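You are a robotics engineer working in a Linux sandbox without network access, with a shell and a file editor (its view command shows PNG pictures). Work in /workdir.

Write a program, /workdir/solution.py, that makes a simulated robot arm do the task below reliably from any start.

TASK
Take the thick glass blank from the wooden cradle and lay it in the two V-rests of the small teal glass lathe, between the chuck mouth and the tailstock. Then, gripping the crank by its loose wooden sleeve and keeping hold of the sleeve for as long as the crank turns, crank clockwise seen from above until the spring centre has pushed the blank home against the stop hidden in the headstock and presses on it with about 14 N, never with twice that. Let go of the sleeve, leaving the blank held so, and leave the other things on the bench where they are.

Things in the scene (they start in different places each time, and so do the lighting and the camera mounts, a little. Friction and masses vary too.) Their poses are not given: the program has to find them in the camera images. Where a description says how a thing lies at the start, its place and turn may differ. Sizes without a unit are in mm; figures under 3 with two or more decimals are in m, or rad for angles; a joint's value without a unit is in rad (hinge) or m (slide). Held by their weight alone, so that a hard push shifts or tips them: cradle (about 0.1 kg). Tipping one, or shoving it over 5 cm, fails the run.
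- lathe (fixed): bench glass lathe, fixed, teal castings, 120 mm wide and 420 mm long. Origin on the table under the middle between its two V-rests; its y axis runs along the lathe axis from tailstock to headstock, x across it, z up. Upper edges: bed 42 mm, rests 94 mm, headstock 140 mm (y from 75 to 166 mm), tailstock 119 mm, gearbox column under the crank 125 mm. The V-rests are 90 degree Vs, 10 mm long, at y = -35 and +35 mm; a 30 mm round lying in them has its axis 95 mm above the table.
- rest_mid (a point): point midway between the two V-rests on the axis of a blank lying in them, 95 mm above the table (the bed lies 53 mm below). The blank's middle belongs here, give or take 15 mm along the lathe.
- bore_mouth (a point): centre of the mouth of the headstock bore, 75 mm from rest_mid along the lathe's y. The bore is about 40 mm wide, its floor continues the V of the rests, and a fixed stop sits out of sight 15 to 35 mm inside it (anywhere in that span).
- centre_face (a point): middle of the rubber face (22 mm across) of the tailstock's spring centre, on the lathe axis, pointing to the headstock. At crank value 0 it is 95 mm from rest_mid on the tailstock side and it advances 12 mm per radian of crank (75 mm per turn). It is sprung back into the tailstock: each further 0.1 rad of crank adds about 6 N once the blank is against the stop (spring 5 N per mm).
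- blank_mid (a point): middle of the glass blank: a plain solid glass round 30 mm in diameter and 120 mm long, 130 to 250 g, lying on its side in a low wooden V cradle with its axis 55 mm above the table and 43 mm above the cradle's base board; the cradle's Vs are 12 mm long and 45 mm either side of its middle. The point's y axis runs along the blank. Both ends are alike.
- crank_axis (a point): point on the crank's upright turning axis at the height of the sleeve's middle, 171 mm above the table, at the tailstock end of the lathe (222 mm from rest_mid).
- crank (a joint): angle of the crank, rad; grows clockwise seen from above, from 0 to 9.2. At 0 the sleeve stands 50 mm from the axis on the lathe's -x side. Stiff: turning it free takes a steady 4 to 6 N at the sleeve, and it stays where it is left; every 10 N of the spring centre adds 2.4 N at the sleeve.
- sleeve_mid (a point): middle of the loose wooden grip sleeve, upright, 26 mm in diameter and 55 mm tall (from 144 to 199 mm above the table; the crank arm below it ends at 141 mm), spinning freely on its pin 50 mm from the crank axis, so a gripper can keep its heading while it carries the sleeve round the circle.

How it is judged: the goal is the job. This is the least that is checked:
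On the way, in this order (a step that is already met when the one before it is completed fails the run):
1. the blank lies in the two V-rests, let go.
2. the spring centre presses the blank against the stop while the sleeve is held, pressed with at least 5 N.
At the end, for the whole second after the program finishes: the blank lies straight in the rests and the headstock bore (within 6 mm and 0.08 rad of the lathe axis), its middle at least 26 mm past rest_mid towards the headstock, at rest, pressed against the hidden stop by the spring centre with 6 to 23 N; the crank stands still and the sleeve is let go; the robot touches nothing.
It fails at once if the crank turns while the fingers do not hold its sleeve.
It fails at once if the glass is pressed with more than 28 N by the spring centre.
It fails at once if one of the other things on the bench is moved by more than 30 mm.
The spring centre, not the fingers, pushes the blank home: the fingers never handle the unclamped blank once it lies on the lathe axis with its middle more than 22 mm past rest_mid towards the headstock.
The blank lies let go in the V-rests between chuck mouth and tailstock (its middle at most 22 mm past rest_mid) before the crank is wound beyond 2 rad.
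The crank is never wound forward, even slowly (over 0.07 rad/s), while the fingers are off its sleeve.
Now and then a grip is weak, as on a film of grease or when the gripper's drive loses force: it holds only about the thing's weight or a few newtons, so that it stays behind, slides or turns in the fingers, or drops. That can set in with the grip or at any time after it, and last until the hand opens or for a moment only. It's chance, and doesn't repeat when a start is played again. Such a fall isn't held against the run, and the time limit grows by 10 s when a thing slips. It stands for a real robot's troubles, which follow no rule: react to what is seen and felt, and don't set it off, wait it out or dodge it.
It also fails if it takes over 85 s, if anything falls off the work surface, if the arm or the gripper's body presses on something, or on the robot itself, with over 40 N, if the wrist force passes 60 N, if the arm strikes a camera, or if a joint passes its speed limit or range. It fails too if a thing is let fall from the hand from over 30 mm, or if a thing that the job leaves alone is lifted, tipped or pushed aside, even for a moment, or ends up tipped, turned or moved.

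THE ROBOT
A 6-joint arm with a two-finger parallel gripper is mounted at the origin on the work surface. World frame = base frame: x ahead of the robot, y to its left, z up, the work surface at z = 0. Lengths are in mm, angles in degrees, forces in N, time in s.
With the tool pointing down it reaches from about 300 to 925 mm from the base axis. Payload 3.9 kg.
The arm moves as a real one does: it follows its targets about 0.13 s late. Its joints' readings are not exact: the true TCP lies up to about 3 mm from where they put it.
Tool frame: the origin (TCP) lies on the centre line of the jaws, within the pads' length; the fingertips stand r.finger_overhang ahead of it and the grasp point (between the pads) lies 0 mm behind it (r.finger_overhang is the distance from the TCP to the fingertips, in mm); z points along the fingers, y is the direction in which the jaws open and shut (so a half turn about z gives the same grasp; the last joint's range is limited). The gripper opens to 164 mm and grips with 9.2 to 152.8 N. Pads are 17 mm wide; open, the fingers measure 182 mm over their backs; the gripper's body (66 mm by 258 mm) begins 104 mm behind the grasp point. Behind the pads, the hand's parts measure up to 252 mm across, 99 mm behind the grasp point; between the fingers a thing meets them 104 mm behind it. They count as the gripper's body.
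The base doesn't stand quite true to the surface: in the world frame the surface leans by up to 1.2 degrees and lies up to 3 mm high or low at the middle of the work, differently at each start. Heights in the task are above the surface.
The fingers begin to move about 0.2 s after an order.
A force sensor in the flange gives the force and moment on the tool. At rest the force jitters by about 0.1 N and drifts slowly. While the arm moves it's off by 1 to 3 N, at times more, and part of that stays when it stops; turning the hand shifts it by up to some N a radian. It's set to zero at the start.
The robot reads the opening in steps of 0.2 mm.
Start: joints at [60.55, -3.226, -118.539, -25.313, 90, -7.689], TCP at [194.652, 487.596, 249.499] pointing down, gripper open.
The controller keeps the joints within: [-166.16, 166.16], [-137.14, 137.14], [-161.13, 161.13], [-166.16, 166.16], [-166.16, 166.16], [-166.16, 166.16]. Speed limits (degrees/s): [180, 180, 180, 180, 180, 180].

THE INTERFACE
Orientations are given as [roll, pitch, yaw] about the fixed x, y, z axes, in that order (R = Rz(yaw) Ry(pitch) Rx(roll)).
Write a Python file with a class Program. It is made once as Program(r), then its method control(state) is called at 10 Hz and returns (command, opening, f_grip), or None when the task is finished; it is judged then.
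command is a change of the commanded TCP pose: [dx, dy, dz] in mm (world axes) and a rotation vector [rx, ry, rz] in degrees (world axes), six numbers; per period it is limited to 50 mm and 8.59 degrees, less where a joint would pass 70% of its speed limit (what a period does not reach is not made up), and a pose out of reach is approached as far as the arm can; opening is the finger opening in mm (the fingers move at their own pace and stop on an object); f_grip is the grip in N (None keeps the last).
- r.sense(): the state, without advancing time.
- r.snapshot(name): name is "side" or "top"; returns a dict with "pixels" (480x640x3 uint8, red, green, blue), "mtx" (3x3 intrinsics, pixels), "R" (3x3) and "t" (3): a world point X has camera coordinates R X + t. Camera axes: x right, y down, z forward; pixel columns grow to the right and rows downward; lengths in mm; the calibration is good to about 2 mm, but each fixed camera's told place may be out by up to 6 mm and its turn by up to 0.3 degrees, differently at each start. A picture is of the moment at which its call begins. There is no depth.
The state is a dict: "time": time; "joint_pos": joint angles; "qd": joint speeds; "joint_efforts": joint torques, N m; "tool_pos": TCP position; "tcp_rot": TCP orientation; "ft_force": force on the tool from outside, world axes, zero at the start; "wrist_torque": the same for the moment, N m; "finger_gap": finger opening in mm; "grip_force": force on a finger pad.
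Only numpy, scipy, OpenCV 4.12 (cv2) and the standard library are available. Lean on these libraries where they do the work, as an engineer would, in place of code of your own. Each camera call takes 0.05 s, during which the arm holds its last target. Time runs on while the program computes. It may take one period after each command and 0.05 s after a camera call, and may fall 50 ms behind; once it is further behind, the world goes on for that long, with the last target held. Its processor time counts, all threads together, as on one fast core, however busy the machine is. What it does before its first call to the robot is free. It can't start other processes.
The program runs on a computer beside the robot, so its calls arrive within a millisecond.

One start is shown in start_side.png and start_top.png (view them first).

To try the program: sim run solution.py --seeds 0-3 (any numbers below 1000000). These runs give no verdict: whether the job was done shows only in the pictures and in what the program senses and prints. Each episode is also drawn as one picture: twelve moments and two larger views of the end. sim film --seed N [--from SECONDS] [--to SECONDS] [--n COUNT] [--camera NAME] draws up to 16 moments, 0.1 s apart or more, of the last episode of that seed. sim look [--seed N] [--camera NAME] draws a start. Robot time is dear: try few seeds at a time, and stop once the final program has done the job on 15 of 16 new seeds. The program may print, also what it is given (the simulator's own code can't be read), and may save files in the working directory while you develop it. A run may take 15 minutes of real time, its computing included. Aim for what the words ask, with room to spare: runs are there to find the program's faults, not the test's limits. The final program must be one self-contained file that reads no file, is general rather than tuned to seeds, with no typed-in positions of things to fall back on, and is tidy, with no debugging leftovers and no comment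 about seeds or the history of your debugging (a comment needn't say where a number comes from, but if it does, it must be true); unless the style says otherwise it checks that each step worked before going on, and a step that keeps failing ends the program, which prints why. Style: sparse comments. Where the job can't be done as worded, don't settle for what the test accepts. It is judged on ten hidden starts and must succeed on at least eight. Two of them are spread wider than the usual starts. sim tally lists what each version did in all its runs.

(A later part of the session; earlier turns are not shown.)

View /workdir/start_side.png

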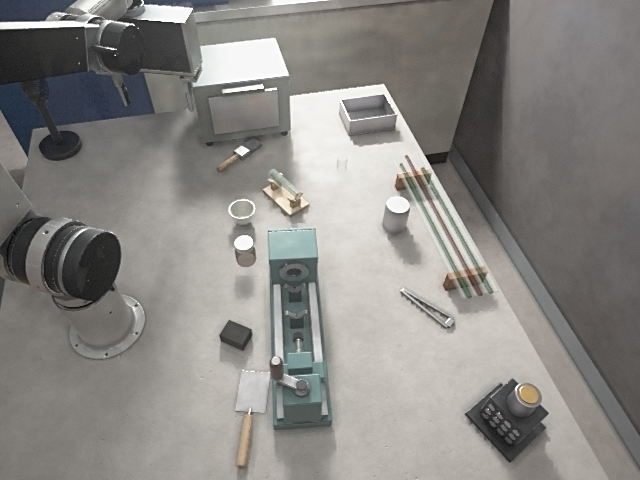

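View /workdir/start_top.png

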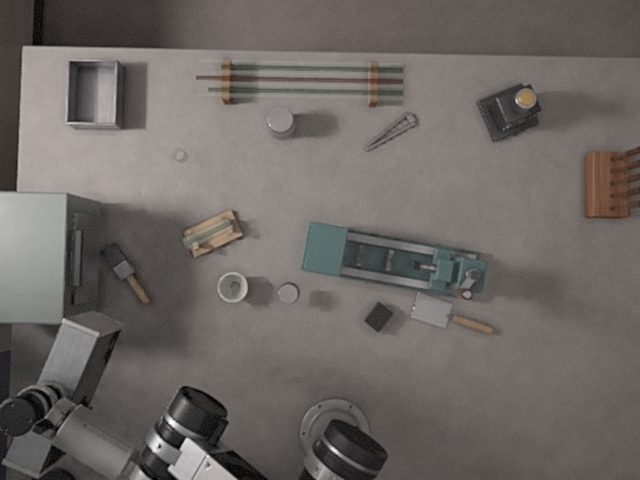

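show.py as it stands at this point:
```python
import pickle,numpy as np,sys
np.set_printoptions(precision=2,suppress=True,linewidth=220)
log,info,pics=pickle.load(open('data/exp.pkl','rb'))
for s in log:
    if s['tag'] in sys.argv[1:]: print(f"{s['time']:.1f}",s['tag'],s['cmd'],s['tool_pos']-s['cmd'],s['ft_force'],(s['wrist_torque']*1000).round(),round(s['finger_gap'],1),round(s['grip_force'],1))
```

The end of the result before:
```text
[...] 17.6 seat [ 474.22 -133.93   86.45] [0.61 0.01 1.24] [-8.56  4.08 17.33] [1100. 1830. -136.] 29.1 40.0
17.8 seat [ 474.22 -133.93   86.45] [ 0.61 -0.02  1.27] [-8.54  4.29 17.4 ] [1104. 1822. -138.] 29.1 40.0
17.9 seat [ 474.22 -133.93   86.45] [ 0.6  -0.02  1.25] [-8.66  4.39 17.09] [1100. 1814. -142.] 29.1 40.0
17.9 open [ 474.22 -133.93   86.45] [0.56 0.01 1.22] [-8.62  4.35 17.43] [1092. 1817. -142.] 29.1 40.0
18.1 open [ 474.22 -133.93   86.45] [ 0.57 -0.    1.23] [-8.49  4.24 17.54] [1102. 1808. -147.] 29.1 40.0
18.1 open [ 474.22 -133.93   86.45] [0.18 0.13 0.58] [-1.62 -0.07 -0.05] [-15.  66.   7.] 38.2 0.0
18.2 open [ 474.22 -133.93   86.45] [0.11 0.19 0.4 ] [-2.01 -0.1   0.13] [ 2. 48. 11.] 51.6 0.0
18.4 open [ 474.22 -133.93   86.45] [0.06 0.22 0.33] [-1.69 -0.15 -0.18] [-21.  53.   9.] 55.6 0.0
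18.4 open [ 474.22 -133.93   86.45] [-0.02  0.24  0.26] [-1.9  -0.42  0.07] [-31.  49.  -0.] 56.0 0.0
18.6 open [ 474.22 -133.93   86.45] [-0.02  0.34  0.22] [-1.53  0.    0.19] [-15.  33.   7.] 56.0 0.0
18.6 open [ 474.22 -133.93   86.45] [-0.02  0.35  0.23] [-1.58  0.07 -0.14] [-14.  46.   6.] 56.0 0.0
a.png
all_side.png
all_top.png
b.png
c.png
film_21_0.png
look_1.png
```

```bash
cd /workdir; python3 show.py close2 probe crank hold open2
```

View /workdir/pics/film_21_0.png

```text
22.6 close2 [ 392.64 -316.06  175.  ] [0.17 0.35 0.42] [ 2.04 -0.61  0.13] [-28. -81. -12.] 56.0 0.0
22.6 close2 [ 392.65 -316.07  175.  ] [0.19 0.37 0.46] [ 2.17 -0.77  0.54] [-36. -90.  -8.] 56.0 0.0
22.8 close2 [ 392.67 -316.09  175.  ] [0.14 0.37 0.44] [ 2.32 -0.42  0.27] [-27. -86. -25.] 46.9 0.0
22.9 close2 [ 392.69 -316.11  175.  ] [0.14 0.41 0.39] [ 2.37 -0.37  0.4 ] [-31. -90. -18.] 32.5 0.0
22.9 close2 [ 392.71 -316.12  175.  ] [0.98 0.25 0.65] [ 17.69 -13.43 -12.84] [-3291. -4055.    31.] 28.0 10.0
23.1 close2 [ 393.48 -316.75  175.  ] [0.34 0.8  0.57] [ 17.22 -13.17  -9.67] [-3230. -4073.    28.] 27.8 10.0
23.1 close2 [ 394.26 -317.39  175.  ] [0.11 0.99 0.56] [ 17.99 -12.74 -10.58] [-3169. -4174.    23.] 26.3 10.0
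23.2 close2 [ 395.03 -318.02  175.  ] [-0.04  1.02  0.53] [13.25 -7.97 -6.79] [-1914. -2949.    15.] 24.7 10.0
23.4 close2 [ 395.81 -318.65  175.  ] [-0.6   1.38  0.33] [-2.21  8.15 12.91] [2281. 1223.  -35.] 24.7 10.0
23.4 close2 [ 395.27 -318.21  175.  ] [-0.11  0.73  0.17] [-9.86 12.64 20.08] [3591. 3228.  -47.] 24.7 10.0
23.6 close2 [ 394.5  -317.58  175.  ] [0.68 0.11 0.19] [-9.04 12.73 19.84] [3563. 3077.  -54.] 24.7 10.0
23.6 close2 [ 393.72 -316.95  175.  ] [ 1.3  -0.4   0.35] [0.66 2.08 6.7 ] [885. 378.  -8.] 24.7 10.0
23.8 close2 [ 393.56 -316.82  175.  ] [ 1.31 -0.38  0.46] [11.43 -8.67 -6.82] [-2100. -2598.    11.] 24.7 10.0
23.9 close2 [ 394.33 -317.45  175.  ] [0.5  0.3  0.49] [ 13.93 -10.82  -9.75] [-2638. -3145.    12.] 24.7 10.0
23.9 close2 [ 395.11 -318.08  175.  ] [-0.23  0.88  0.42] [11.44 -7.97 -4.06] [-1898. -2406.     8.] 24.7 10.0
24.1 close2 [ 395.86 -318.69  175.  ] [-0.82  1.29  0.23] [-2.25  6.04 10.83] [1806. 1264.  -27.] 24.7 10.0
24.1 close2 [ 395.41 -318.32  175.  ] [-0.3   0.81  0.13] [-8.82 12.37 19.49] [3597. 3077.  -60.] 24.7 10.0
24.2 close2 [ 394.63 -317.69  175.  ] [0.47 0.16 0.14] [-8.41 12.32 19.11] [3521. 2985.  -43.] 24.7 10.0
24.4 close2 [ 393.86 -317.06  175.  ] [ 1.15 -0.35  0.32] [0.75 3.07 6.82] [1087.  535.  -15.] 24.7 10.0
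24.4 close2 [ 393.66 -316.9   175.  ] [ 1.19 -0.34  0.45] [11.52 -8.45 -6.4 ] [-1894. -2430.     1.] 24.7 10.0
24.6 close2 [ 394.43 -317.53  175.  ] [0.42 0.27 0.53] [ 13.66 -10.36  -9.38] [-2429. -2964.     9.] 24.7 10.0
24.6 close2 [ 395.21 -318.16  175.  ] [-0.39  0.9   0.37] [10.39 -7.52 -3.22] [-1730. -2260.    13.] 24.7 10.0
24.8 close2 [ 395.89 -318.72  175.  ] [-0.85  1.26  0.25] [-3.21  6.21 11.43] [1923. 1377.  -24.] 24.7 10.0
24.9 close2 [ 395.38 -318.31  175.  ] [-0.26  0.74  0.16] [-9.17 12.39 18.97] [3552. 3013.  -32.] 24.7 10.0
24.9 close2 [ 394.61 -317.67  175.  ] [0.52 0.13 0.16] [-8.46 11.88 18.31] [3451. 2911.  -38.] 24.7 10.0
25.1 close2 [ 394.61 -317.67  175.  ] [0.43 0.25 0.27] [-1.93  5.77  9.17] [1821. 1178.  -15.] 24.3 40.0
25.1 close2 [ 394.61 -317.67  175.  ] [0.39 0.26 0.3 ] [0.03 3.68 7.05] [1252.  610.  -16.] 24.3 40.0
25.2 close2 [ 394.61 -317.67  175.  ] [0.39 0.23 0.29] [0.32 3.35 7.04] [1191.  550.  -18.] 24.3 40.0
25.4 close2 [ 394.61 -317.67  175.  ] [0.41 0.25 0.3 ] [-0.01  3.35  7.11] [1189.  542.  -13.] 24.3 40.0
25.4 close2 [ 394.61 -317.67  175.  ] [0.37 0.28 0.25] [0.28 3.44 7.23] [1193.  537.  -20.] 24.3 40.0
25.6 probe [ 394.22 -317.36  175.  ] [ 0.75 -0.05  0.32] [2.19 0.98 5.17] [621. -12.  -8.] 24.3 40.0
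25.6 probe [ 394.22 -317.36  175.  ] [0.68 0.   0.39] [ 7.36 -3.73 -1.  ] [ -683. -1317.     2.] 24.3 40.0
25.8 probe [ 394.22 -317.36  175.  ] [0.68 0.08 0.38] [ 9.16 -5.81 -3.16] [-1210. -1838.     4.] 24.3 40.0
25.9 probe [ 394.22 -317.36  175.  ] [0.69 0.05 0.42] [ 9.26 -5.83 -3.35] [-1261. -1872.    10.] 24.3 40.0
25.9 probe [ 394.22 -317.36  175.  ] [0.71 0.08 0.41] [ 9.36 -5.66 -3.31] [-1263. -1883.     9.] 24.3 40.0
26.1 probe [ 394.22 -317.36  175.  ] [0.69 0.07 0.4 ] [ 9.4  -5.74 -3.23] [-1256. -1879.     7.] 24.3 40.0
26.1 probe [ 393.84 -317.04  175.  ] [ 1.03 -0.24  0.41] [10.91 -7.73 -5.44] [-1709. -2319.    10.] 24.3 40.0
26.2 probe [ 393.84 -317.04  175.  ] [ 0.99 -0.16  0.47] [ 15.11 -11.52 -10.39] [-2768. -3372.    34.] 24.3 40.0
26.4 probe [ 393.84 -317.04  175.  ] [ 0.99 -0.18  0.49] [ 15.78 -12.38 -11.26] [-2984. -3582.    15.] 24.3 40.0
26.4 probe [ 393.84 -317.04  175.  ] [ 1.   -0.16  0.49] [ 15.71 -12.5  -11.47] [-2995. -3610.    25.] 24.3 40.0
26.6 probe [ 393.84 -317.04  175.  ] [ 0.98 -0.13  0.46] [ 15.77 -12.81 -11.68] [-3008. -3613.    35.] 24.3 40.0
26.6 probe [ 393.84 -317.04  175.  ] [ 0.97 -0.17  0.49] [ 15.87 -12.7  -11.4 ] [-3008. -3616.    28.] 24.3 40.0
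26.8 probe [ 394.61 -317.67  175.  ] [0.22 0.46 0.5 ] [ 15.79 -12.5  -11.38] [-3016. -3612.    32.] 24.3 40.0
26.9 probe [ 394.61 -317.67  175.  ] [0.24 0.42 0.46] [ 13.62 -10.63  -6.98] [-2525. -3121.    25.] 24.3 40.0
26.9 probe [ 394.61 -317.67  175.  ] [0.23 0.43 0.41] [12.12 -9.32 -6.03] [-2060. -2666.     9.] 24.3 40.0
27.1 probe [ 394.61 -317.67  175.  ] [0.22 0.42 0.41] [11.81 -8.9  -5.79] [-2010. -2616.     7.] 24.3 40.0
27.1 probe [ 394.61 -317.67  175.  ] [0.24 0.45 0.39] [12.05 -8.84 -5.79] [-2001. -2608.    18.] 24.3 40.0
27.2 probe [ 394.61 -317.67  175.  ] [0.25 0.42 0.41] [12.19 -9.02 -6.07] [-2003. -2603.    19.] 24.3 40.0
27.4 probe [ 395.   -317.99  175.  ] [-0.13  0.68  0.39] [10.1  -7.01 -4.01] [-1447. -2057.     1.] 24.3 40.0
27.4 probe [ 395.   -317.99  175.  ] [-0.07  0.67  0.31] [ 4.74 -1.49  1.99] [ -28. -660.   -1.] 24.3 40.0
27.6 probe [ 395.   -317.99  175.  ] [-0.05  0.63  0.3 ] [3.67 0.19 3.41] [ 379. -393.   -4.] 24.3 40.0
27.6 probe [ 395.   -317.99  175.  ] [-0.02  0.57  0.33] [2.72 1.59 4.54] [ 749. -109.  -21.] 24.3 40.0
27.8 probe [ 395.   -317.99  175.  ] [-0.02  0.58  0.29] [1.49 2.61 5.59] [1034.  190.  -22.] 24.3 40.0
27.9 probe [ 395.   -317.99  175.  ] [0.03 0.59 0.32] [1.   2.87 5.83] [1042.  243.  -26.] 24.3 40.0
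27.9 probe [ 395.38 -318.31  175.  ] [-0.37  0.88  0.28] [-0.43  4.17  8.15] [1477.  721.  -22.] 24.3 40.0
28.1 probe [ 395.38 -318.31  175.  ] [-0.34  0.82  0.25] [-4.57  8.18 12.94] [2499. 1771.  -42.] 24.3 40.0
28.1 probe [ 395.38 -318.31  175.  ] [-0.31  0.82  0.24] [-5.08  8.83 13.27] [2682. 1990.  -32.] 24.3 40.0
28.2 probe [ 395.38 -318.31  175.  ] [-0.3   0.81  0.24] [-5.27  8.94 13.45] [2699. 2021.  -39.] 24.3 40.0
28.4 probe [ 395.38 -318.31  175.  ] [-0.3   0.78  0.27] [-5.51  8.82 13.56] [2700. 2033.  -36.] 24.3 40.0
28.4 probe [ 395.38 -318.31  175.  ] [-0.33  0.82  0.23] [-5.51  9.21 13.68] [2707. 2013.  -41.] 24.3 40.0
28.6 probe [ 394.61 -317.67  175.  ] [0.48 0.15 0.27] [-5.21  9.19 13.43] [2704. 2026.  -38.] 24.3 40.0
28.6 probe [ 394.61 -317.67  175.  ] [0.5  0.19 0.33] [-3.07  6.87  8.96] [2182. 1483.  -39.] 24.3 40.0
28.8 probe [ 394.61 -317.67  175.  ] [0.41 0.24 0.27] [-1.91  5.5   7.63] [1743. 1048.  -32.] 24.3 40.0
28.9 probe [ 394.61 -317.67  175.  ] [0.44 0.24 0.32] [-1.2   5.41  7.7 ] [1679.  986.  -18.] 24.3 40.0
28.9 probe [ 394.61 -317.67  175.  ] [0.42 0.21 0.31] [-1.27  5.36  7.67] [1668.  972.  -31.] 24.3 40.0
29.1 probe [ 394.61 -317.67  175.  ] [0.44 0.22 0.33] [-1.76  5.55  7.81] [1678.  984.  -20.] 24.3 40.0
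29.1 crank [ 396.04 -315.6   175.  ] [-1.   -1.81  0.32] [-1.54  2.15  6.3 ] [ 911. 1037.  -22.] 24.3 40.0
29.2 crank [ 397.65 -313.66  175.  ] [-2.53 -3.52  0.37] [-0.45 -7.86 -0.34] [-1757.   487.     9.] 24.3 40.0
29.4 crank [ 399.57 -312.02  175.  ] [-3.14 -3.61  0.42] [ 2.94 -9.77 -2.64] [-2308.  -236.    23.] 24.3 40.0
29.4 crank [ 401.67 -310.62  175.  ] [-3.66 -3.24  0.4 ] [  5.83 -13.54  -5.54] [-3264. -1081.    40.] 24.3 40.0
29.6 crank [ 403.94 -309.49  175.  ] [-4.07 -2.78  0.4 ] [-0.33 -7.56  0.58] [-1755.   539.     3.] 24.3 40.0
29.6 crank [ 406.07 -308.22  175.  ] [-4.2  -2.52  0.33] [-6.34 -0.19  8.31] [ 300. 2325.  -36.] 24.3 40.0
29.8 crank [ 408.06 -306.74  175.  ] [-4.12 -2.44  0.29] [-8.1   3.29 12.1 ] [1079. 2787.  -37.] 24.3 40.0
29.9 crank [ 410.06 -305.24  175.  ] [-4.04 -2.51  0.33] [-6.53  1.9  10.17] [ 722. 2418.  -39.] 24.3 40.0
29.9 crank [ 412.19 -303.92  175.  ] [-4.04 -2.49  0.42] [-4.81 -1.55  7.35] [-104. 1819.  -17.] 24.3 40.0
30.1 crank [ 414.46 -302.85  175.  ] [-4.21 -2.37  0.43] [-3.45 -3.28  6.06] [-530. 1545.  -20.] 24.3 40.0
30.1 crank [ 416.81 -301.99  175.  ] [-4.31 -2.12  0.42] [-4.32 -2.51  7.18] [-292. 1644.  -18.] 24.3 40.0
30.2 crank [ 419.2  -301.23  175.  ] [-4.31 -1.88  0.41] [-5.04 -0.36  7.79] [ 201. 1856.  -27.] 24.3 40.0
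30.4 crank [ 421.6  -300.51  175.  ] [-4.33 -1.78  0.44] [-4.41  0.29  7.97] [ 380. 1872.  -19.] 24.3 40.0
30.4 crank [ 424.04 -299.9   175.  ] [-4.37 -1.61  0.42] [-4.71  0.16  8.49] [ 420. 1838.  -32.] 24.3 40.0
30.6 crank [ 426.51 -299.43  175.  ] [-4.36 -1.48  0.48] [-4.63 -0.58  8.36] [ 354. 1798.  -37.] 24.3 40.0
30.6 crank [ 429.01 -299.13  175.  ] [-4.37 -1.26  0.46] [-4.64  0.27  8.42] [ 368. 1784.  -23.] 24.3 40.0
30.8 crank [ 431.52 -298.93  175.  ] [-4.34 -1.1   0.5 ] [-5.15  0.71  8.82] [ 416. 1770.  -21.] 24.3 40.0
30.9 crank [ 434.04 -298.86  175.  ] [-4.35 -0.89  0.47] [-4.05  0.55  8.74] [ 409. 1738.  -27.] 24.3 40.0
30.9 crank [ 436.56 -298.93  175.  ] [-4.32 -0.71  0.47] [-4.74  0.32  9.06] [ 420. 1723.  -29.] 24.3 40.0
31.1 crank [ 439.07 -299.15  175.  ] [-4.29 -0.53  0.49] [-4.34  0.6   8.2 ] [ 454. 1695.  -30.] 24.3 40.0
31.1 crank [ 441.57 -299.49  175.  ] [-4.25 -0.34  0.48] [-3.93  0.58  8.93] [ 501. 1679.  -25.] 24.3 40.0
31.2 crank [ 444.05 -299.97  175.  ] [-4.19 -0.14  0.48] [-3.47  1.02  7.92] [ 535. 1655.  -35.] 24.3 40.0
31.4 crank [ 446.5  -300.57  175.  ] [-4.14  0.08  0.47] [-4.02  1.01  8.67] [ 592. 1653.  -23.] 24.3 40.0
31.4 crank [ 448.92 -301.3   175.  ] [-4.09  0.31  0.43] [-4.06  1.1   8.89] [ 619. 1650.  -21.] 24.3 40.0
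31.6 crank [ 451.29 -302.16  175.  ] [-3.96  0.49  0.49] [-4.09  1.3   9.04] [ 653. 1636.  -26.] 24.3 40.0
31.6 crank [ 453.61 -303.15  175.  ] [-3.87  0.66  0.49] [-3.9   1.44  8.93] [ 709. 1604.  -29.] 24.3 40.0
31.8 crank [ 455.87 -304.25  175.  ] [-3.78  0.86  0.48] [-3.98  2.18  8.87] [ 771. 1595.  -20.] 24.3 40.0
31.9 crank [ 458.09 -305.45  175.  ] [-3.7   1.11  0.44] [-3.44  2.57  8.99] [ 820. 1547.  -35.] 24.3 40.0
31.9 crank [ 460.24 -306.75  175.  ] [-3.61  1.23  0.43] [-3.92  2.37  8.65] [ 859. 1531.  -36.] 24.3 40.0
32.0 crank [ 462.31 -308.18  175.  ] [-3.49  1.43  0.43] [-3.69  2.54  8.89] [ 904. 1529.  -26.] 24.3 40.0
32.1 crank [ 464.3  -309.71  175.  ] [-3.32  1.64  0.46] [-3.43  2.44  8.99] [ 940. 1499.  -22.] 24.3 40.0
32.2 crank [ 466.21 -311.35  175.  ] [-3.22  1.82  0.4 ] [-3.07  2.84  8.25] [1000. 1467.  -23.] 24.3 40.0
32.4 crank [ 468.03 -313.07  175.  ] [-3.1   1.98  0.41] [-3.72  3.36  8.36] [1057. 1438.  -37.] 24.3 40.0
32.5 crank [ 469.76 -314.89  175.  ] [-2.91  2.18  0.4 ] [-3.46  2.7   7.9 ] [ 954. 1516.  -36.] 24.3 40.0
32.5 crank [ 471.37 -316.81  175.  ] [-2.77  2.43  0.35] [-4.96  0.87  8.41] [ 558. 1925.  -30.] 24.3 40.0
32.6 crank [ 472.8  -318.86  175.  ] [-2.46  2.73  0.39] [-5.25  0.41  9.03] [ 534. 2034.  -12.] 24.3 40.0
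32.8 crank [ 474.09 -320.99  175.  ] [-2.2   3.01  0.37] [-3.95  2.44  9.28] [ 881. 1712.  -25.] 24.3 40.0
32.9 crank [ 475.34 -323.14  175.  ] [-1.99  3.28  0.33] [-4.45  2.94  8.43] [1051. 1573.  -24.] 24.3 40.0
33.0 crank [ 476.46 -325.35  175.  ] [-1.75  3.49  0.32] [-3.09  3.35  8.08] [1135. 1456.  -27.] 24.3 40.0
33.0 crank [ 477.5  -327.58  175.  ] [-1.53  3.73  0.26] [-2.62  4.2   8.49] [1262. 1326.  -37.] 24.3 40.0
33.1 crank [ 478.44 -329.85  175.  ] [-1.29  3.91  0.27] [-1.66  4.57  7.82] [1349. 1193.  -36.] 24.3 40.0
33.2 crank [ 479.3  -332.15  175.  ] [-1.07  4.08  0.25] [-1.33  4.76  7.75] [1414. 1088.  -35.] 24.3 40.0
33.4 crank [ 480.04 -334.49  175.  ] [-0.89  4.23  0.24] [-0.49  4.74  7.48] [1488.  957.  -40.] 24.3 40.0
33.5 crank [ 480.69 -336.85  175.  ] [-0.65  4.41  0.23] [-0.97  5.5   7.25] [1542.  851.  -27.] 24.3 40.0
33.5 crank [ 481.19 -339.24  175.  ] [-0.38  4.55  0.21] [-0.43  5.29  6.63] [1592.  727.  -22.] 24.3 40.0
33.6 crank [ 481.58 -341.66  175.  ] [-0.12  4.71  0.2 ] [0.49 5.78 6.67] [1676.  595.  -26.] 24.3 40.0
33.8 crank [ 481.87 -344.08  175.  ] [0.11 4.86 0.18] [0.99 5.63 5.99] [1705.  438.  -20.] 24.3 40.0
33.9 crank [ 482.05 -346.51  175.  ] [0.35 5.   0.18] [1.56 5.34 6.36] [1726.  271.  -24.] 24.3 40.0
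34.0 crank [ 482.12 -348.95  175.  ] [0.62 5.14 0.16] [1.97 5.58 5.83] [1737.   94.  -27.] 24.3 40.0
34.0 crank [ 482.08 -351.39  175.  ] [0.82 5.26 0.07] [2.91 5.97 5.06] [1750. -112.  -34.] 24.3 40.0
34.1 crank [ 481.93 -353.82  175.  ] [1.07 5.36 0.09] [4.22 6.04 4.67] [1744. -312.  -26.] 24.3 40.0
34.2 crank [ 481.7  -356.25  175.  ] [1.33 5.47 0.09] [4.27 5.46 4.14] [1719. -509.  -16.] 24.3 40.0
34.4 crank [ 481.35 -358.67  175.  ] [1.54 5.54 0.06] [5.99 5.5  3.29] [1673. -712.  -35.] 24.3 40.0
34.5 crank [ 480.92 -361.09  175.  ] [1.76 5.6  0.06] [5.55 5.19 2.85] [1615. -878.  -18.] 24.3 40.0
34.5 crank [ 480.35 -363.47  175.  ] [1.98 5.61 0.06] [6.13 5.31 2.82] [ 1562. -1039.   -23.] 24.3 40.0
34.6 crank [ 479.67 -365.84  175.  ] [2.22 5.67 0.02] [7.47 5.18 2.18] [ 1499. -1251.   -31.] 24.3 40.0
34.8 crank [ 478.91 -368.18  175.  ] [2.42 5.66 0.03] [8.33 4.69 1.1 ] [ 1370. -1467.   -29.] 24.3 40.0
34.9 crank [ 478.04 -370.5   175.  ] [2.61 5.65 0.03] [8.87 4.48 0.01] [ 1272. -1625.   -30.] 24.3 40.0
35.0 crank [ 477.07 -372.78  175.  ] [ 2.77  5.66 -0.05] [ 9.55  3.69 -0.64] [ 1157. -1769.   -18.] 24.3 40.0
35.0 crank [ 476.   -375.04  175.  ] [ 2.91  5.56 -0.02] [ 9.74  3.4  -1.21] [ 1060. -1866.   -26.] 24.3 40.0
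35.1 crank [ 474.82 -377.24  175.  ] [ 3.04  5.51 -0.06] [ 9.95  2.72 -1.67] [  956. -1891.   -17.] 24.3 40.0
35.2 crank [ 473.52 -379.4   175.  ] [ 3.15  5.4  -0.09] [ 9.47  2.43 -0.81] [  878. -1902.   -22.] 24.3 40.0
35.4 crank [ 472.1  -381.48  175.  ] [ 3.33  5.34 -0.09] [10.07  2.32 -1.16] [  799. -1918.   -17.] 24.3 40.0
35.5 crank [ 470.58 -383.49  175.  ] [ 3.43  5.25 -0.13] [ 9.71  1.96 -2.18] [  689. -1952.   -13.] 24.3 40.0
35.5 crank [ 468.94 -385.43  175.  ] [ 3.58  5.1  -0.13] [10.    1.38 -2.15] [  594. -1974.   -14.] 24.3 40.0
35.6 crank [ 467.2  -387.29  175.  ] [ 3.69  4.97 -0.16] [ 9.89  1.65 -2.95] [  606. -1875.   -25.] 24.3 40.0
35.8 crank [ 465.36 -389.06  175.  ] [ 3.87  4.85 -0.26] [ 6.86  3.79 -0.23] [ 1186. -1152.   -32.] 24.3 40.0
35.9 crank [ 463.32 -390.6   175.  ] [ 4.16  4.47 -0.28] [1.7  8.84 4.95] [2504.  147.  -21.] 24.3 40.0
36.0 crank [ 461.06 -391.79  175.  ] [ 4.57  4.07 -0.27] [5.67 6.05 2.94] [1659. -751.  -26.] 24.3 40.0
36.0 crank [ 458.83 -393.01  175.  ] [ 4.73  3.72 -0.22] [10.3   0.03 -2.23] [  218. -1945.   -28.] 24.3 40.0
36.1 crank [ 456.69 -394.37  175.  ] [ 4.73  3.52 -0.18] [11.52 -2.45 -4.86] [ -509. -2406.   -16.] 24.3 40.0
36.2 crank [ 454.51 -395.71  175.  ] [ 4.65  3.38 -0.2 ] [11.44 -2.61 -4.9 ] [ -543. -2292.   -13.] 24.3 40.0
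36.4 crank [ 452.25 -396.93  175.  ] [ 4.66  3.3  -0.27] [ 9.82 -2.49 -4.09] [ -345. -2071.    -4.] 24.3 40.0
36.5 crank [ 449.91 -398.    175.  ] [ 4.73  3.17 -0.26] [ 9.55 -1.29 -3.43] [ -139. -1890.   -16.] 24.3 40.0
36.5 crank [ 447.49 -398.9   175.  ] [ 4.78  3.01 -0.3 ] [ 9.96 -0.86 -2.82] [  -67. -1815.   -19.] 24.3 40.0
< truncated lines 142-163 >
...7 -4.47] [ -608. -1491.   -19.] 24.3 40.0
38.9 crank [ 406.33 -394.13  175.  ] [ 2.39  0.57 -0.3 ] [ 8.32 -3.66 -4.55] [ -670. -1464.   -20.] 24.3 40.0
39.0 crank [ 405.45 -393.57  175.  ] [ 2.36  0.55 -0.3 ] [ 8.64 -3.01 -4.31] [ -676. -1475.   -22.] 24.3 40.0
39.0 crank [ 404.59 -392.96  175.  ] [ 2.3   0.48 -0.31] [ 8.09 -3.29 -3.82] [ -689. -1433.    -3.] 24.3 40.0
39.1 crank [ 403.74 -392.35  175.  ] [ 2.27  0.42 -0.29] [ 7.77 -2.83 -4.45] [ -727. -1436.   -17.] 24.3 40.0
39.2 crank [ 402.91 -391.72  175.  ] [ 2.21  0.36 -0.29] [ 7.5  -3.68 -4.3 ] [ -768. -1414.    -6.] 24.3 40.0
39.4 crank [ 402.08 -391.09  175.  ] [ 2.17  0.3  -0.27] [ 7.55 -3.62 -4.45] [ -776. -1387.    -5.] 24.3 40.0
39.5 crank [ 401.26 -390.44  175.  ] [ 2.17  0.3  -0.26] [ 7.51 -4.22 -4.13] [ -812. -1387.    -7.] 24.3 40.0
39.5 crank [ 400.45 -389.79  175.  ] [ 2.12  0.26 -0.27] [ 7.8  -3.93 -4.63] [ -817. -1378.    -5.] 24.3 40.0
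39.6 crank [ 399.67 -389.1   175.  ] [ 2.09  0.23 -0.26] [ 7.51 -3.82 -4.22] [ -830. -1373.    -4.] 24.3 40.0
39.8 crank [ 398.9  -388.39  175.  ] [ 2.04  0.19 -0.29] [ 7.82 -4.19 -4.29] [ -852. -1360.   -11.] 24.3 40.0
39.9 crank [ 398.14 -387.67  175.  ] [ 1.98  0.16 -0.28] [ 7.69 -4.14 -4.13] [ -867. -1340.   -10.] 24.3 40.0
40.0 crank [ 397.41 -386.94  175.  ] [ 1.96  0.08 -0.23] [ 7.68 -4.12 -4.42] [ -897. -1338.     0.] 24.3 40.0
40.0 crank [ 396.69 -386.18  175.  ] [ 1.92  0.02 -0.23] [ 7.28 -4.09 -4.72] [ -931. -1327.   -15.] 24.3 40.0
40.1 crank [ 395.99 -385.41  175.  ] [ 1.9   0.01 -0.23] [ 7.15 -4.46 -4.89] [ -954. -1298.     0.] 24.3 40.0
40.2 crank [ 395.29 -384.64  175.  ] [ 1.83 -0.   -0.26] [ 7.22 -5.04 -4.53] [ -982. -1281.     4.] 24.3 40.0
40.4 crank [ 394.61 -383.86  175.  ] [ 1.83 -0.05 -0.21] [ 7.54 -4.89 -4.63] [ -973. -1277.    -8.] 24.3 40.0
40.5 crank [ 393.95 -383.05  175.  ] [ 1.76 -0.11 -0.22] [ 7.06 -4.51 -4.43] [ -981. -1256.   -11.] 24.3 40.0
40.5 crank [ 393.32 -382.23  175.  ] [ 1.71 -0.11 -0.24] [ 7.52 -4.67 -4.4 ] [ -999. -1257.   -10.] 24.3 40.0
40.6 crank [ 392.71 -381.39  175.  ] [ 1.66 -0.17 -0.21] [ 7.14 -4.65 -3.89] [-1021. -1241.    -6.] 24.3 40.0
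40.8 crank [ 392.11 -380.55  175.  ] [ 1.62 -0.24 -0.2 ] [ 7.05 -4.95 -4.27] [-1027. -1242.    -4.] 24.3 40.0
40.9 crank [ 391.53 -379.69  175.  ] [ 1.56 -0.27 -0.22] [ 7.2  -4.17 -4.61] [ -943. -1355.    -9.] 24.3 40.0
41.0 crank [ 390.99 -378.81  175.  ] [ 1.48 -0.39 -0.15] [ 7.88 -4.02 -4.54] [ -780. -1609.     4.] 24.3 40.0
41.0 crank [ 390.49 -377.9   175.  ] [ 1.44 -0.49 -0.12] [ 9.11 -3.72 -4.62] [ -685. -1779.     3.] 24.3 40.0
41.1 crank [ 390.06 -376.95  175.  ] [ 1.25 -0.62 -0.15] [ 9.45 -3.36 -4.4 ] [ -650. -1882.    -3.] 24.3 40.0
41.2 crank [ 389.67 -375.98  175.  ] [ 1.15 -0.72 -0.15] [ 9.34 -3.87 -5.1 ] [ -742. -1778.    -7.] 24.3 40.0
41.4 crank [ 389.29 -375.02  175.  ] [ 1.02 -0.82 -0.13] [ 8.39 -4.79 -5.13] [ -970. -1471.   -12.] 24.3 40.0
41.5 crank [ 388.9  -374.07  175.  ] [ 0.9  -0.89 -0.16] [ 7.96 -5.11 -4.48] [-1042. -1354.    -1.] 24.3 40.0
41.5 crank [ 388.51 -373.13  175.  ] [ 0.81 -1.   -0.11] [ 7.03 -4.8  -4.63] [-1078. -1259.    -3.] 24.3 40.0
41.6 crank [ 388.12 -372.19  175.  ] [ 0.72 -1.1  -0.12] [ 6.75 -5.28 -4.91] [-1144. -1207.     5.] 24.3 40.0
41.8 crank [ 387.74 -371.24  175.  ] [ 0.69 -1.12 -0.1 ] [ 6.7  -5.14 -4.62] [-1180. -1150.     3.] 24.3 40.0
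41.9 crank [ 387.38 -370.29  175.  ] [ 0.58 -1.22 -0.06] [ 6.03 -5.71 -4.76] [-1224. -1101.     4.] 24.3 40.0
42.0 crank [ 387.02 -369.35  175.  ] [ 0.54 -1.23 -0.11] [ 6.52 -6.32 -4.41] [-1259. -1062.    -0.] 24.3 40.0
42.0 crank [ 386.68 -368.4   175.  ] [ 0.45 -1.28 -0.08] [ 6.33 -6.02 -4.8 ] [-1275. -1002.     2.] 24.3 40.0
42.1 crank [ 386.37 -367.43  175.  ] [ 0.37 -1.35 -0.11] [ 6.19 -6.09 -4.49] [-1300.  -980.     6.] 24.3 40.0
42.2 crank [ 386.09 -366.47  175.  ] [ 0.3  -1.37 -0.1 ] [ 6.3  -6.47 -4.52] [-1330.  -933.    -6.] 24.3 40.0
42.4 crank [ 385.82 -365.5   175.  ] [ 0.24 -1.43 -0.08] [ 5.64 -6.76 -4.29] [-1362.  -858.     6.] 24.3 40.0
42.5 crank [ 385.55 -364.53  175.  ] [ 0.19 -1.52 -0.05] [ 5.51 -6.71 -4.18] [-1381.  -816.    -2.] 24.3 40.0
42.5 crank [ 385.31 -363.55  175.  ] [ 0.15 -1.53 -0.06] [ 5.12 -6.58 -3.58] [-1395.  -787.     8.] 24.3 40.0
42.6 crank [ 385.07 -362.58  175.  ] [ 0.09 -1.56 -0.03] [ 5.27 -6.99 -3.99] [-1419.  -739.    -3.] 24.3 40.0
42.8 crank [ 384.86 -361.6   175.  ] [-0.01 -1.61 -0.07] [ 4.96 -6.53 -4.21] [-1432.  -711.    -9.] 24.3 40.0
42.9 crank [ 384.68 -360.62  175.  ] [-0.04 -1.65 -0.03] [ 5.07 -6.52 -3.55] [-1434.  -659.     6.] 24.3 40.0
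43.0 crank [ 384.52 -359.63  175.  ] [-0.12 -1.71 -0.03] [ 4.7  -6.63 -3.37] [-1461.  -606.    12.] 24.3 40.0
43.0 crank [ 384.37 -358.64  175.  ] [-0.2  -1.73 -0.03] [ 4.55 -6.71 -3.7 ] [-1476.  -560.    13.] 24.3 40.0
43.1 crank [ 384.24 -357.65  175.  ] [-0.24 -1.78  0.  ] [ 4.41 -6.94 -3.44] [-1511.  -511.     9.] 24.3 40.0
43.2 crank [ 384.12 -356.66  175.  ] [-0.29 -1.84  0.01] [ 4.05 -6.87 -3.41] [-1494.  -456.     6.] 24.3 40.0
43.4 crank [ 384.02 -355.67  175.  ] [-0.39 -1.84 -0.03] [ 3.76 -6.45 -3.35] [-1506.  -413.     2.] 24.3 40.0
43.5 crank [ 383.94 -354.68  175.  ] [-0.44 -1.89 -0.02] [ 3.48 -6.72 -3.5 ] [-1513.  -355.     5.] 24.3 40.0
43.5 crank [ 383.87 -353.69  175.  ] [-0.49 -1.92 -0.01] [ 3.11 -6.89 -3.4 ] [-1525.  -310.    16.] 24.3 40.0
43.6 crank [ 383.81 -352.7   175.  ] [-0.52 -1.93  0.01] [ 2.96 -6.85 -3.05] [-1542.  -268.    12.] 24.3 40.0
43.8 crank [ 383.76 -351.7   175.  ] [-0.51 -1.96  0.02] [ 2.36 -6.86 -2.92] [-1531.  -232.     7.] 24.3 40.0
43.9 crank [ 383.72 -350.71  175.  ] [-0.54 -2.01  0.09] [ 2.91 -7.02 -3.05] [-1546.  -231.     7.] 24.3 40.0
44.0 crank [ 383.73 -349.72  175.  ] [-0.61 -2.02  0.06] [ 3.06 -7.33 -2.89] [-1558.  -216.    -2.] 24.3 40.0
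44.0 crank [ 383.77 -348.73  175.  ] [-0.67 -2.04  0.06] [ 2.86 -7.93 -2.71] [-1573.  -161.     6.] 24.3 40.0
44.1 crank [ 383.82 -347.74  175.  ] [-0.76 -2.1   0.08] [ 2.81 -7.26 -2.96] [-1561.  -107.     5.] 24.3 40.0
44.2 crank [ 383.9  -346.75  175.  ] [-0.81 -2.11  0.06] [ 2.62 -7.4  -2.49] [-1577.   -24.     6.] 24.3 40.0
44.4 crank [ 383.99 -345.76  175.  ] [-0.9  -2.17  0.1 ] [ 1.5  -7.27 -2.79] [-1564.    37.    10.] 24.3 40.0
44.5 crank [ 384.07 -344.78  175.  ] [-0.9  -2.18  0.08] [ 1.45 -6.91 -2.62] [-1550.    72.     9.] 24.3 40.0
44.5 crank [ 384.17 -343.79  175.  ] [-0.94 -2.22  0.09] [ 1.74 -7.18 -2.19] [-1551.   115.    -2.] 24.3 40.0
44.6 crank [ 384.3  -342.81  175.  ] [-0.98 -2.2   0.1 ] [ 1.47 -7.66 -1.84] [-1550.   152.    10.] 24.3 40.0
44.8 crank [ 384.46 -341.83  175.  ] [-1.03 -2.26  0.12] [ 0.71 -6.96 -2.06] [-1541.   211.    11.] 24.3 40.0
44.9 crank [ 384.6  -340.85  175.  ] [-1.08 -2.25  0.1 ] [ 1.2  -6.77 -1.38] [-1541.   241.    -4.] 24.3 40.0
45.0 crank [ 384.79 -339.88  175.  ] [-1.14 -2.31  0.12] [ 1.5  -6.97 -1.82] [-1520.   259.     9.] 24.3 40.0
45.0 crank [ 385.01 -338.92  175.  ] [-1.19 -2.3   0.11] [ 1.22 -7.58 -1.36] [-1529.   310.    -1.] 24.3 40.0
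45.1 crank [ 385.26 -337.96  175.  ] [-1.26 -2.33  0.13] [ 0.4  -7.46 -1.42] [-1520.   393.    15.] 24.3 40.0
45.2 crank [ 385.49 -337.    175.  ] [-1.29 -2.35  0.14] [ 0.4  -7.   -1.08] [-1485.   485.    10.] 24.3 40.0
45.4 crank [ 385.75 -336.05  175.  ] [-1.34 -2.36  0.15] [-0.16 -7.12 -0.58] [-1454.   553.     7.] 24.3 40.0
45.5 crank [ 386.01 -335.09  175.  ] [-1.35 -2.37  0.15] [-0.17 -7.17 -0.7 ] [-1461.   602.     7.] 24.3 40.0
45.5 crank [ 386.3  -334.15  175.  ] [-1.42 -2.37  0.12] [-0.45 -7.07 -0.4 ] [-1435.   650.     2.] 24.3 40.0
45.6 crank [ 386.59 -333.21  175.  ] [-1.46 -2.46  0.19] [-0.62 -6.57 -0.4 ] [-1414.   700.    13.] 24.3 40.0
45.8 crank [ 386.91 -332.27  175.  ] [-1.5  -2.43  0.15] [-0.74 -6.39  0.12] [-1380.   731.    21.] 24.3 40.0
45.9 crank [ 387.23 -331.33  175.  ] [-1.49 -2.44  0.21] [-0.53 -6.53  0.56] [-1362.   748.     8.] 24.3 40.0
46.0 crank [ 387.6  -330.41  175.  ] [-1.54 -2.44  0.21] [-0.8  -6.45  0.23] [-1364.   768.     7.] 24.3 40.0
46.0 crank [ 387.97 -329.5   175.  ] [-1.59 -2.47  0.21] [-1.08 -6.49  0.42] [-1340.   840.     5.] 24.3 40.0
46.1 crank [ 388.36 -328.59  175.  ] [-1.62 -2.48  0.23] [-1.29 -6.31  1.08] [-1309.   880.     3.] 24.3 40.0
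46.2 crank [ 388.76 -327.68  175.  ] [-1.61 -2.46  0.2 ] [-1.39 -6.1   0.99] [-1278.   940.    21.] 24.3 40.0
46.4 crank [ 389.18 -326.78  175.  ] [-1.69 -2.5   0.24] [-1.79 -6.4   1.  ] [-1269.   970.    -4.] 24.3 40.0
46.5 crank [ 389.62 -325.89  175.  ] [-1.7  -2.48  0.24] [-1.98 -5.98  1.14] [-1243.  1026.     8.] 24.3 40.0
46.5 crank [ 390.07 -325.    175.  ] [-1.72 -2.47  0.23] [-1.65 -6.05  1.8 ] [-1235.  1041.    -0.] 24.3 40.0
46.6 crank [ 390.55 -324.13  175.  ] [-1.73 -2.45  0.24] [-1.96 -5.98  2.26] [-1204.  1062.     1.] 24.3 40.0
46.8 crank [ 391.04 -323.27  175.  ] [-1.77 -2.45  0.24] [-1.92 -5.86  1.86] [-1187.  1100.     2.] 24.3 40.0
46.9 crank [ 391.55 -322.42  175.  ] [-1.82 -2.46  0.27] [-1.97 -5.65  2.29] [-1117.  1166.     1.] 24.3 40.0
47.0 crank [ 392.08 -321.58  175.  ] [-1.86 -2.45  0.25] [-2.47 -5.29  2.29] [-1073.  1233.    -9.] 24.3 40.0
47.0 crank [ 392.61 -320.74  175.  ] [-1.87 -2.44  0.25] [-2.93 -5.05  2.53] [-1032.  1290.    -6.] 24.3 40.0
47.1 crank [ 393.14 -319.89  175.  ] [-1.86 -2.45  0.27] [-2.66 -4.97  3.1 ] [-1020.  1269.    -8.] 24.3 40.0
47.2 crank [ 393.71 -319.07  175.  ] [-1.85 -2.42  0.26] [-2.66 -4.88  2.83] [-1048.  1218.    -6.] 24.3 40.0
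47.4 crank [ 394.29 -318.26  175.  ] [-1.91 -2.42  0.26] [-2.57 -5.49  2.86] [-1055.  1211.     3.] 24.3 40.0
47.5 crank [ 394.9  -317.47  175.  ] [-1.92 -2.4   0.29] [-2.35 -5.35  3.  ] [-1056.  1219.    -2.] 24.3 40.0
47.5 crank [ 395.54 -316.71  175.  ] [-1.93 -2.38  0.29] [-2.93 -4.93  3.15] [-972. 1329.  -12.] 24.3 40.0
47.6 crank [ 396.18 -315.94  175.  ] [-1.95 -2.39  0.31] [-3.69 -4.83  3.92] [-867. 1461.  -16.] 24.3 40.0
47.8 crank [ 396.82 -315.17  175.  ] [-1.94 -2.4   0.35] [-3.41 -4.65  3.97] [-892. 1413.   -7.] 24.3 40.0
47.9 crank [ 397.48 -314.42  175.  ] [-2.   -2.38  0.31] [-2.49 -5.36  3.65] [-1019.  1238.    -4.] 24.3 40.0
48.0 crank [ 398.19 -313.71  175.  ] [-2.02 -2.28  0.35] [-0.98 -6.    1.99] [-1280.   918.    -2.] 24.3 40.0
48.0 crank [ 398.96 -313.07  175.  ] [-2.17 -2.2   0.36] [ 0.68 -7.82 -0.23] [-1701.   455.    -1.] 24.3 40.0
48.1 crank [ 399.81 -312.53  175.  ] [-2.36 -2.    0.41] [  1.85 -10.2   -2.79] [-2248.   -63.    20.] 24.3 40.0
48.2 crank [ 400.75 -312.08  175.  ] [-2.54 -1.78  0.41] [ 0.16 -8.61  1.13] [-1845.   406.    22.] 24.3 40.0
48.4 crank [ 401.63 -311.59  175.  ] [-2.68 -1.64  0.32] [-4.24 -3.8   6.02] [-610. 1636.  -20.] 24.3 40.0
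48.5 crank [ 402.35 -310.92  175.  ] [-2.59 -1.62  0.33] [-6.54 -0.4   9.09] [ 232. 2387.  -22.] 24.3 40.0
48.5 crank [ 403.   -310.14  175.  ] [-2.46 -1.69  0.31] [-6.67 -1.05  8.85] [ 136. 2290.  -29.] 24.3 40.0
48.6 crank [ 403.67 -309.39  175.  ] [-2.43 -1.81  0.35] [-4.39 -3.35  6.37] [-518. 1761.  -13.] 24.3 40.0
48.8 crank [ 404.44 -308.76  175.  ] [-2.53 -1.87  0.38] [-2.81 -4.84  4.87] [-1023.  1391.   -11.] 24.3 40.0
48.9 crank [ 405.28 -308.22  175.  ] [-2.66 -1.83  0.36] [-3.43 -5.07  4.94] [-1017.  1488.    -3.] 24.3 40.0
49.0 crank [ 406.13 -307.69  175.  ] [-2.76 -1.78  0.33] [-4.14 -3.86  6.03] [-729. 1812.  -17.] 24.3 40.0
49.0 crank [ 406.96 -307.14  175.  ] [-2.76 -1.78  0.36] [-5.68 -2.94  7.22] [-435. 2107.  -17.] 24.3 40.0
49.1 crank [ 407.77 -306.56  175.  ] [-2.75 -1.77  0.33] [-6.73 -2.67  8.25] [-347. 2263.  -17.] 24.3 40.0
49.2 crank [ 408.58 -305.97  175.  ] [-2.76 -1.9   0.39] [-6.68 -2.87  7.92] [-407. 2284.  -21.] 24.3 40.0
49.4 crank [ 409.41 -305.41  175.  ] [-2.83 -1.91  0.36] [-6.43 -2.94  7.5 ] [-530. 2252.  -22.] 24.3 40.0
49.5 crank [ 410.26 -304.88  175.  ] [-2.89 -1.97  0.41] [-6.36 -3.61  7.53] [-614. 2271.  -26.] 24.3 40.0
49.5 crank [ 411.14 -304.4   175.  ] [-2.94 -1.97  0.4 ] [-6.7  -3.62  7.07] [-601. 2366.  -16.] 24.3 40.0
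49.6 crank [ 412.02 -303.93  175.  ] [-3.01 -1.97  0.38] [-7.19 -3.02  7.45] [-522. 2467.  -33.] 24.3 40.0
49.8 crank [ 412.91 -303.46  175.  ] [-3.02 -1.98  0.41] [-7.55 -3.42  8.59] [-438. 2583.  -27.] 24.3 40.0
49.9 crank [ 413.82 -303.02  175.  ] [-3.06 -1.94  0.4 ] [-7.7  -3.08  8.46] [-397. 2688.  -27.] 24.3 40.0
50.0 hold [ 413.82 -303.02  175.  ] [-2.29 -1.57  0.41] [-8.02 -2.91  8.92] [-415. 2711.  -31.] 24.3 40.0
50.0 hold [ 413.82 -303.02  175.  ] [-2.04 -1.45  0.39] [-7.71 -2.74  8.64] [-411. 2709.  -34.] 24.3 40.0
50.1 hold [ 413.82 -303.02  175.  ] [-1.96 -1.46  0.43] [-8.14 -3.08  8.75] [-399. 2736.  -31.] 24.3 40.0
50.2 hold [ 413.82 -303.02  175.  ] [-1.99 -1.44  0.41] [-7.88 -3.16  8.89] [-385. 2743.  -11.] 24.3 40.0
50.4 hold [ 413.82 -303.02  175.  ] [-1.98 -1.43  0.4 ] [-7.94 -3.02  9.22] [-380. 2735.  -27.] 24.3 40.0
50.5 hold [ 413.82 -303.02  175.  ] [-2.   -1.41  0.38] [-7.71 -3.09  8.77] [-385. 2747.  -34.] 24.3 40.0
50.5 hold [ 413.82 -303.02  175.  ] [-2.01 -1.44  0.35] [-8.07 -2.65  8.82] [-387. 2732.  -25.] 24.3 40.0
50.6 hold [ 413.82 -303.02  175.  ] [-1.99 -1.42  0.39] [-7.88 -2.83  8.82] [-392. 2748.  -31.] 24.3 40.0
50.8 hold [ 413.82 -303.02  175.  ] [-1.96 -1.42  0.41] [-7.91 -2.92  8.89] [-391. 2742.  -28.] 24.3 40.0
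50.9 hold [ 413.82 -303.02  175.  ] [-1.99 -1.41  0.39] [-7.95 -3.14  8.92] [-390. 2741.  -26.] 24.3 40.0
51.0 open2 [ 413.82 -303.02  175.  ] [-1.97 -1.44  0.41] [-7.92 -2.94  9.11] [-393. 2735.  -20.] 24.3 40.0
51.1 open2 [ 413.82 -303.02  175.  ] [-2.01 -1.45  0.42] [-7.94 -3.17  8.68] [-382. 2752.  -25.] 24.3 40.0
51.2 open2 [ 413.82 -303.02  175.  ] [-0.71  0.07  0.11] [ 2.63 -0.38 -0.18] [  -2. -116.   -6.] 33.6 0.0
51.4 open2 [ 413.82 -303.02  175.  ] [-0.5   0.33  0.01] [ 2.14 -0.45 -0.49] [-24. -95. -19.] 47.7 0.0
51.5 open2 [ 413.82 -303.02  175.  ] [-0.19  0.38  0.17] [ 2.03 -0.32 -0.16] [-45. -98.  -6.] 54.9 0.0
51.5 open2 [ 413.82 -303.02  175.  ] [0.  0.4 0.3] [ 2.17 -0.34 -0.07] [-31. -97. -19.] 55.8 0.0
51.6 open2 [ 413.82 -303.02  175.  ] [0.03 0.41 0.29] [ 2.29 -0.43  0.09] [-45. -88. -13.] 56.0 0.0
51.8 open2 [ 413.82 -303.02  175.  ] [0.11 0.4  0.35] [ 2.31 -0.78 -0.25] [-49. -89. -12.] 56.0 0.0
51.9 open2 [ 413.82 -303.02  175.  ] [0.15 0.39 0.39] [ 2.07 -0.8  -0.06] [-44. -93. -16.] 56.0 0.0
52.0 open2 [ 413.82 -303.02  175.  ] [0.14 0.37 0.39] [ 2.23 -0.76 -0.19] [-40. -95. -16.] 56.0 0.0
52.0 open2 [ 413.82 -303.02  180.19] [ 0.06  0.48 -4.52] [ 2.02 -0.76 -1.77] [ -49. -107.  -11.] 56.0 0.0
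52.1 open2 [ 413.82 -303.02  193.15] [ -0.09   0.7  -13.08] [ 2.12 -0.63 -2.11] [-35. -81. -18.] 56.0 0.0
52.2 open2 [ 413.82 -303.02  210.  ] [  0.04   0.51 -18.9 ] [ 2.15 -0.65 -1.68] [-45. -96. -11.] 56.0 0.0
52.4 open2 [ 413.82 -303.02  226.85] [  0.29   0.26 -20.44] [ 1.89 -0.68 -1.44] [ -45. -103.  -12.] 56.0 0.0
52.5 open2 [ 413.82 -303.02  239.81] [  0.47   0.11 -17.25] [ 2.45 -1.24  1.48] [ -46. -117.  -17.] 56.0 0.0
52.5 open2 [ 413.82 -303.02  245.  ] [ 0.6  -0.04 -9.13] [ 2.93 -1.    1.1 ] [ -50. -120.  -28.] 56.0 0.0
```

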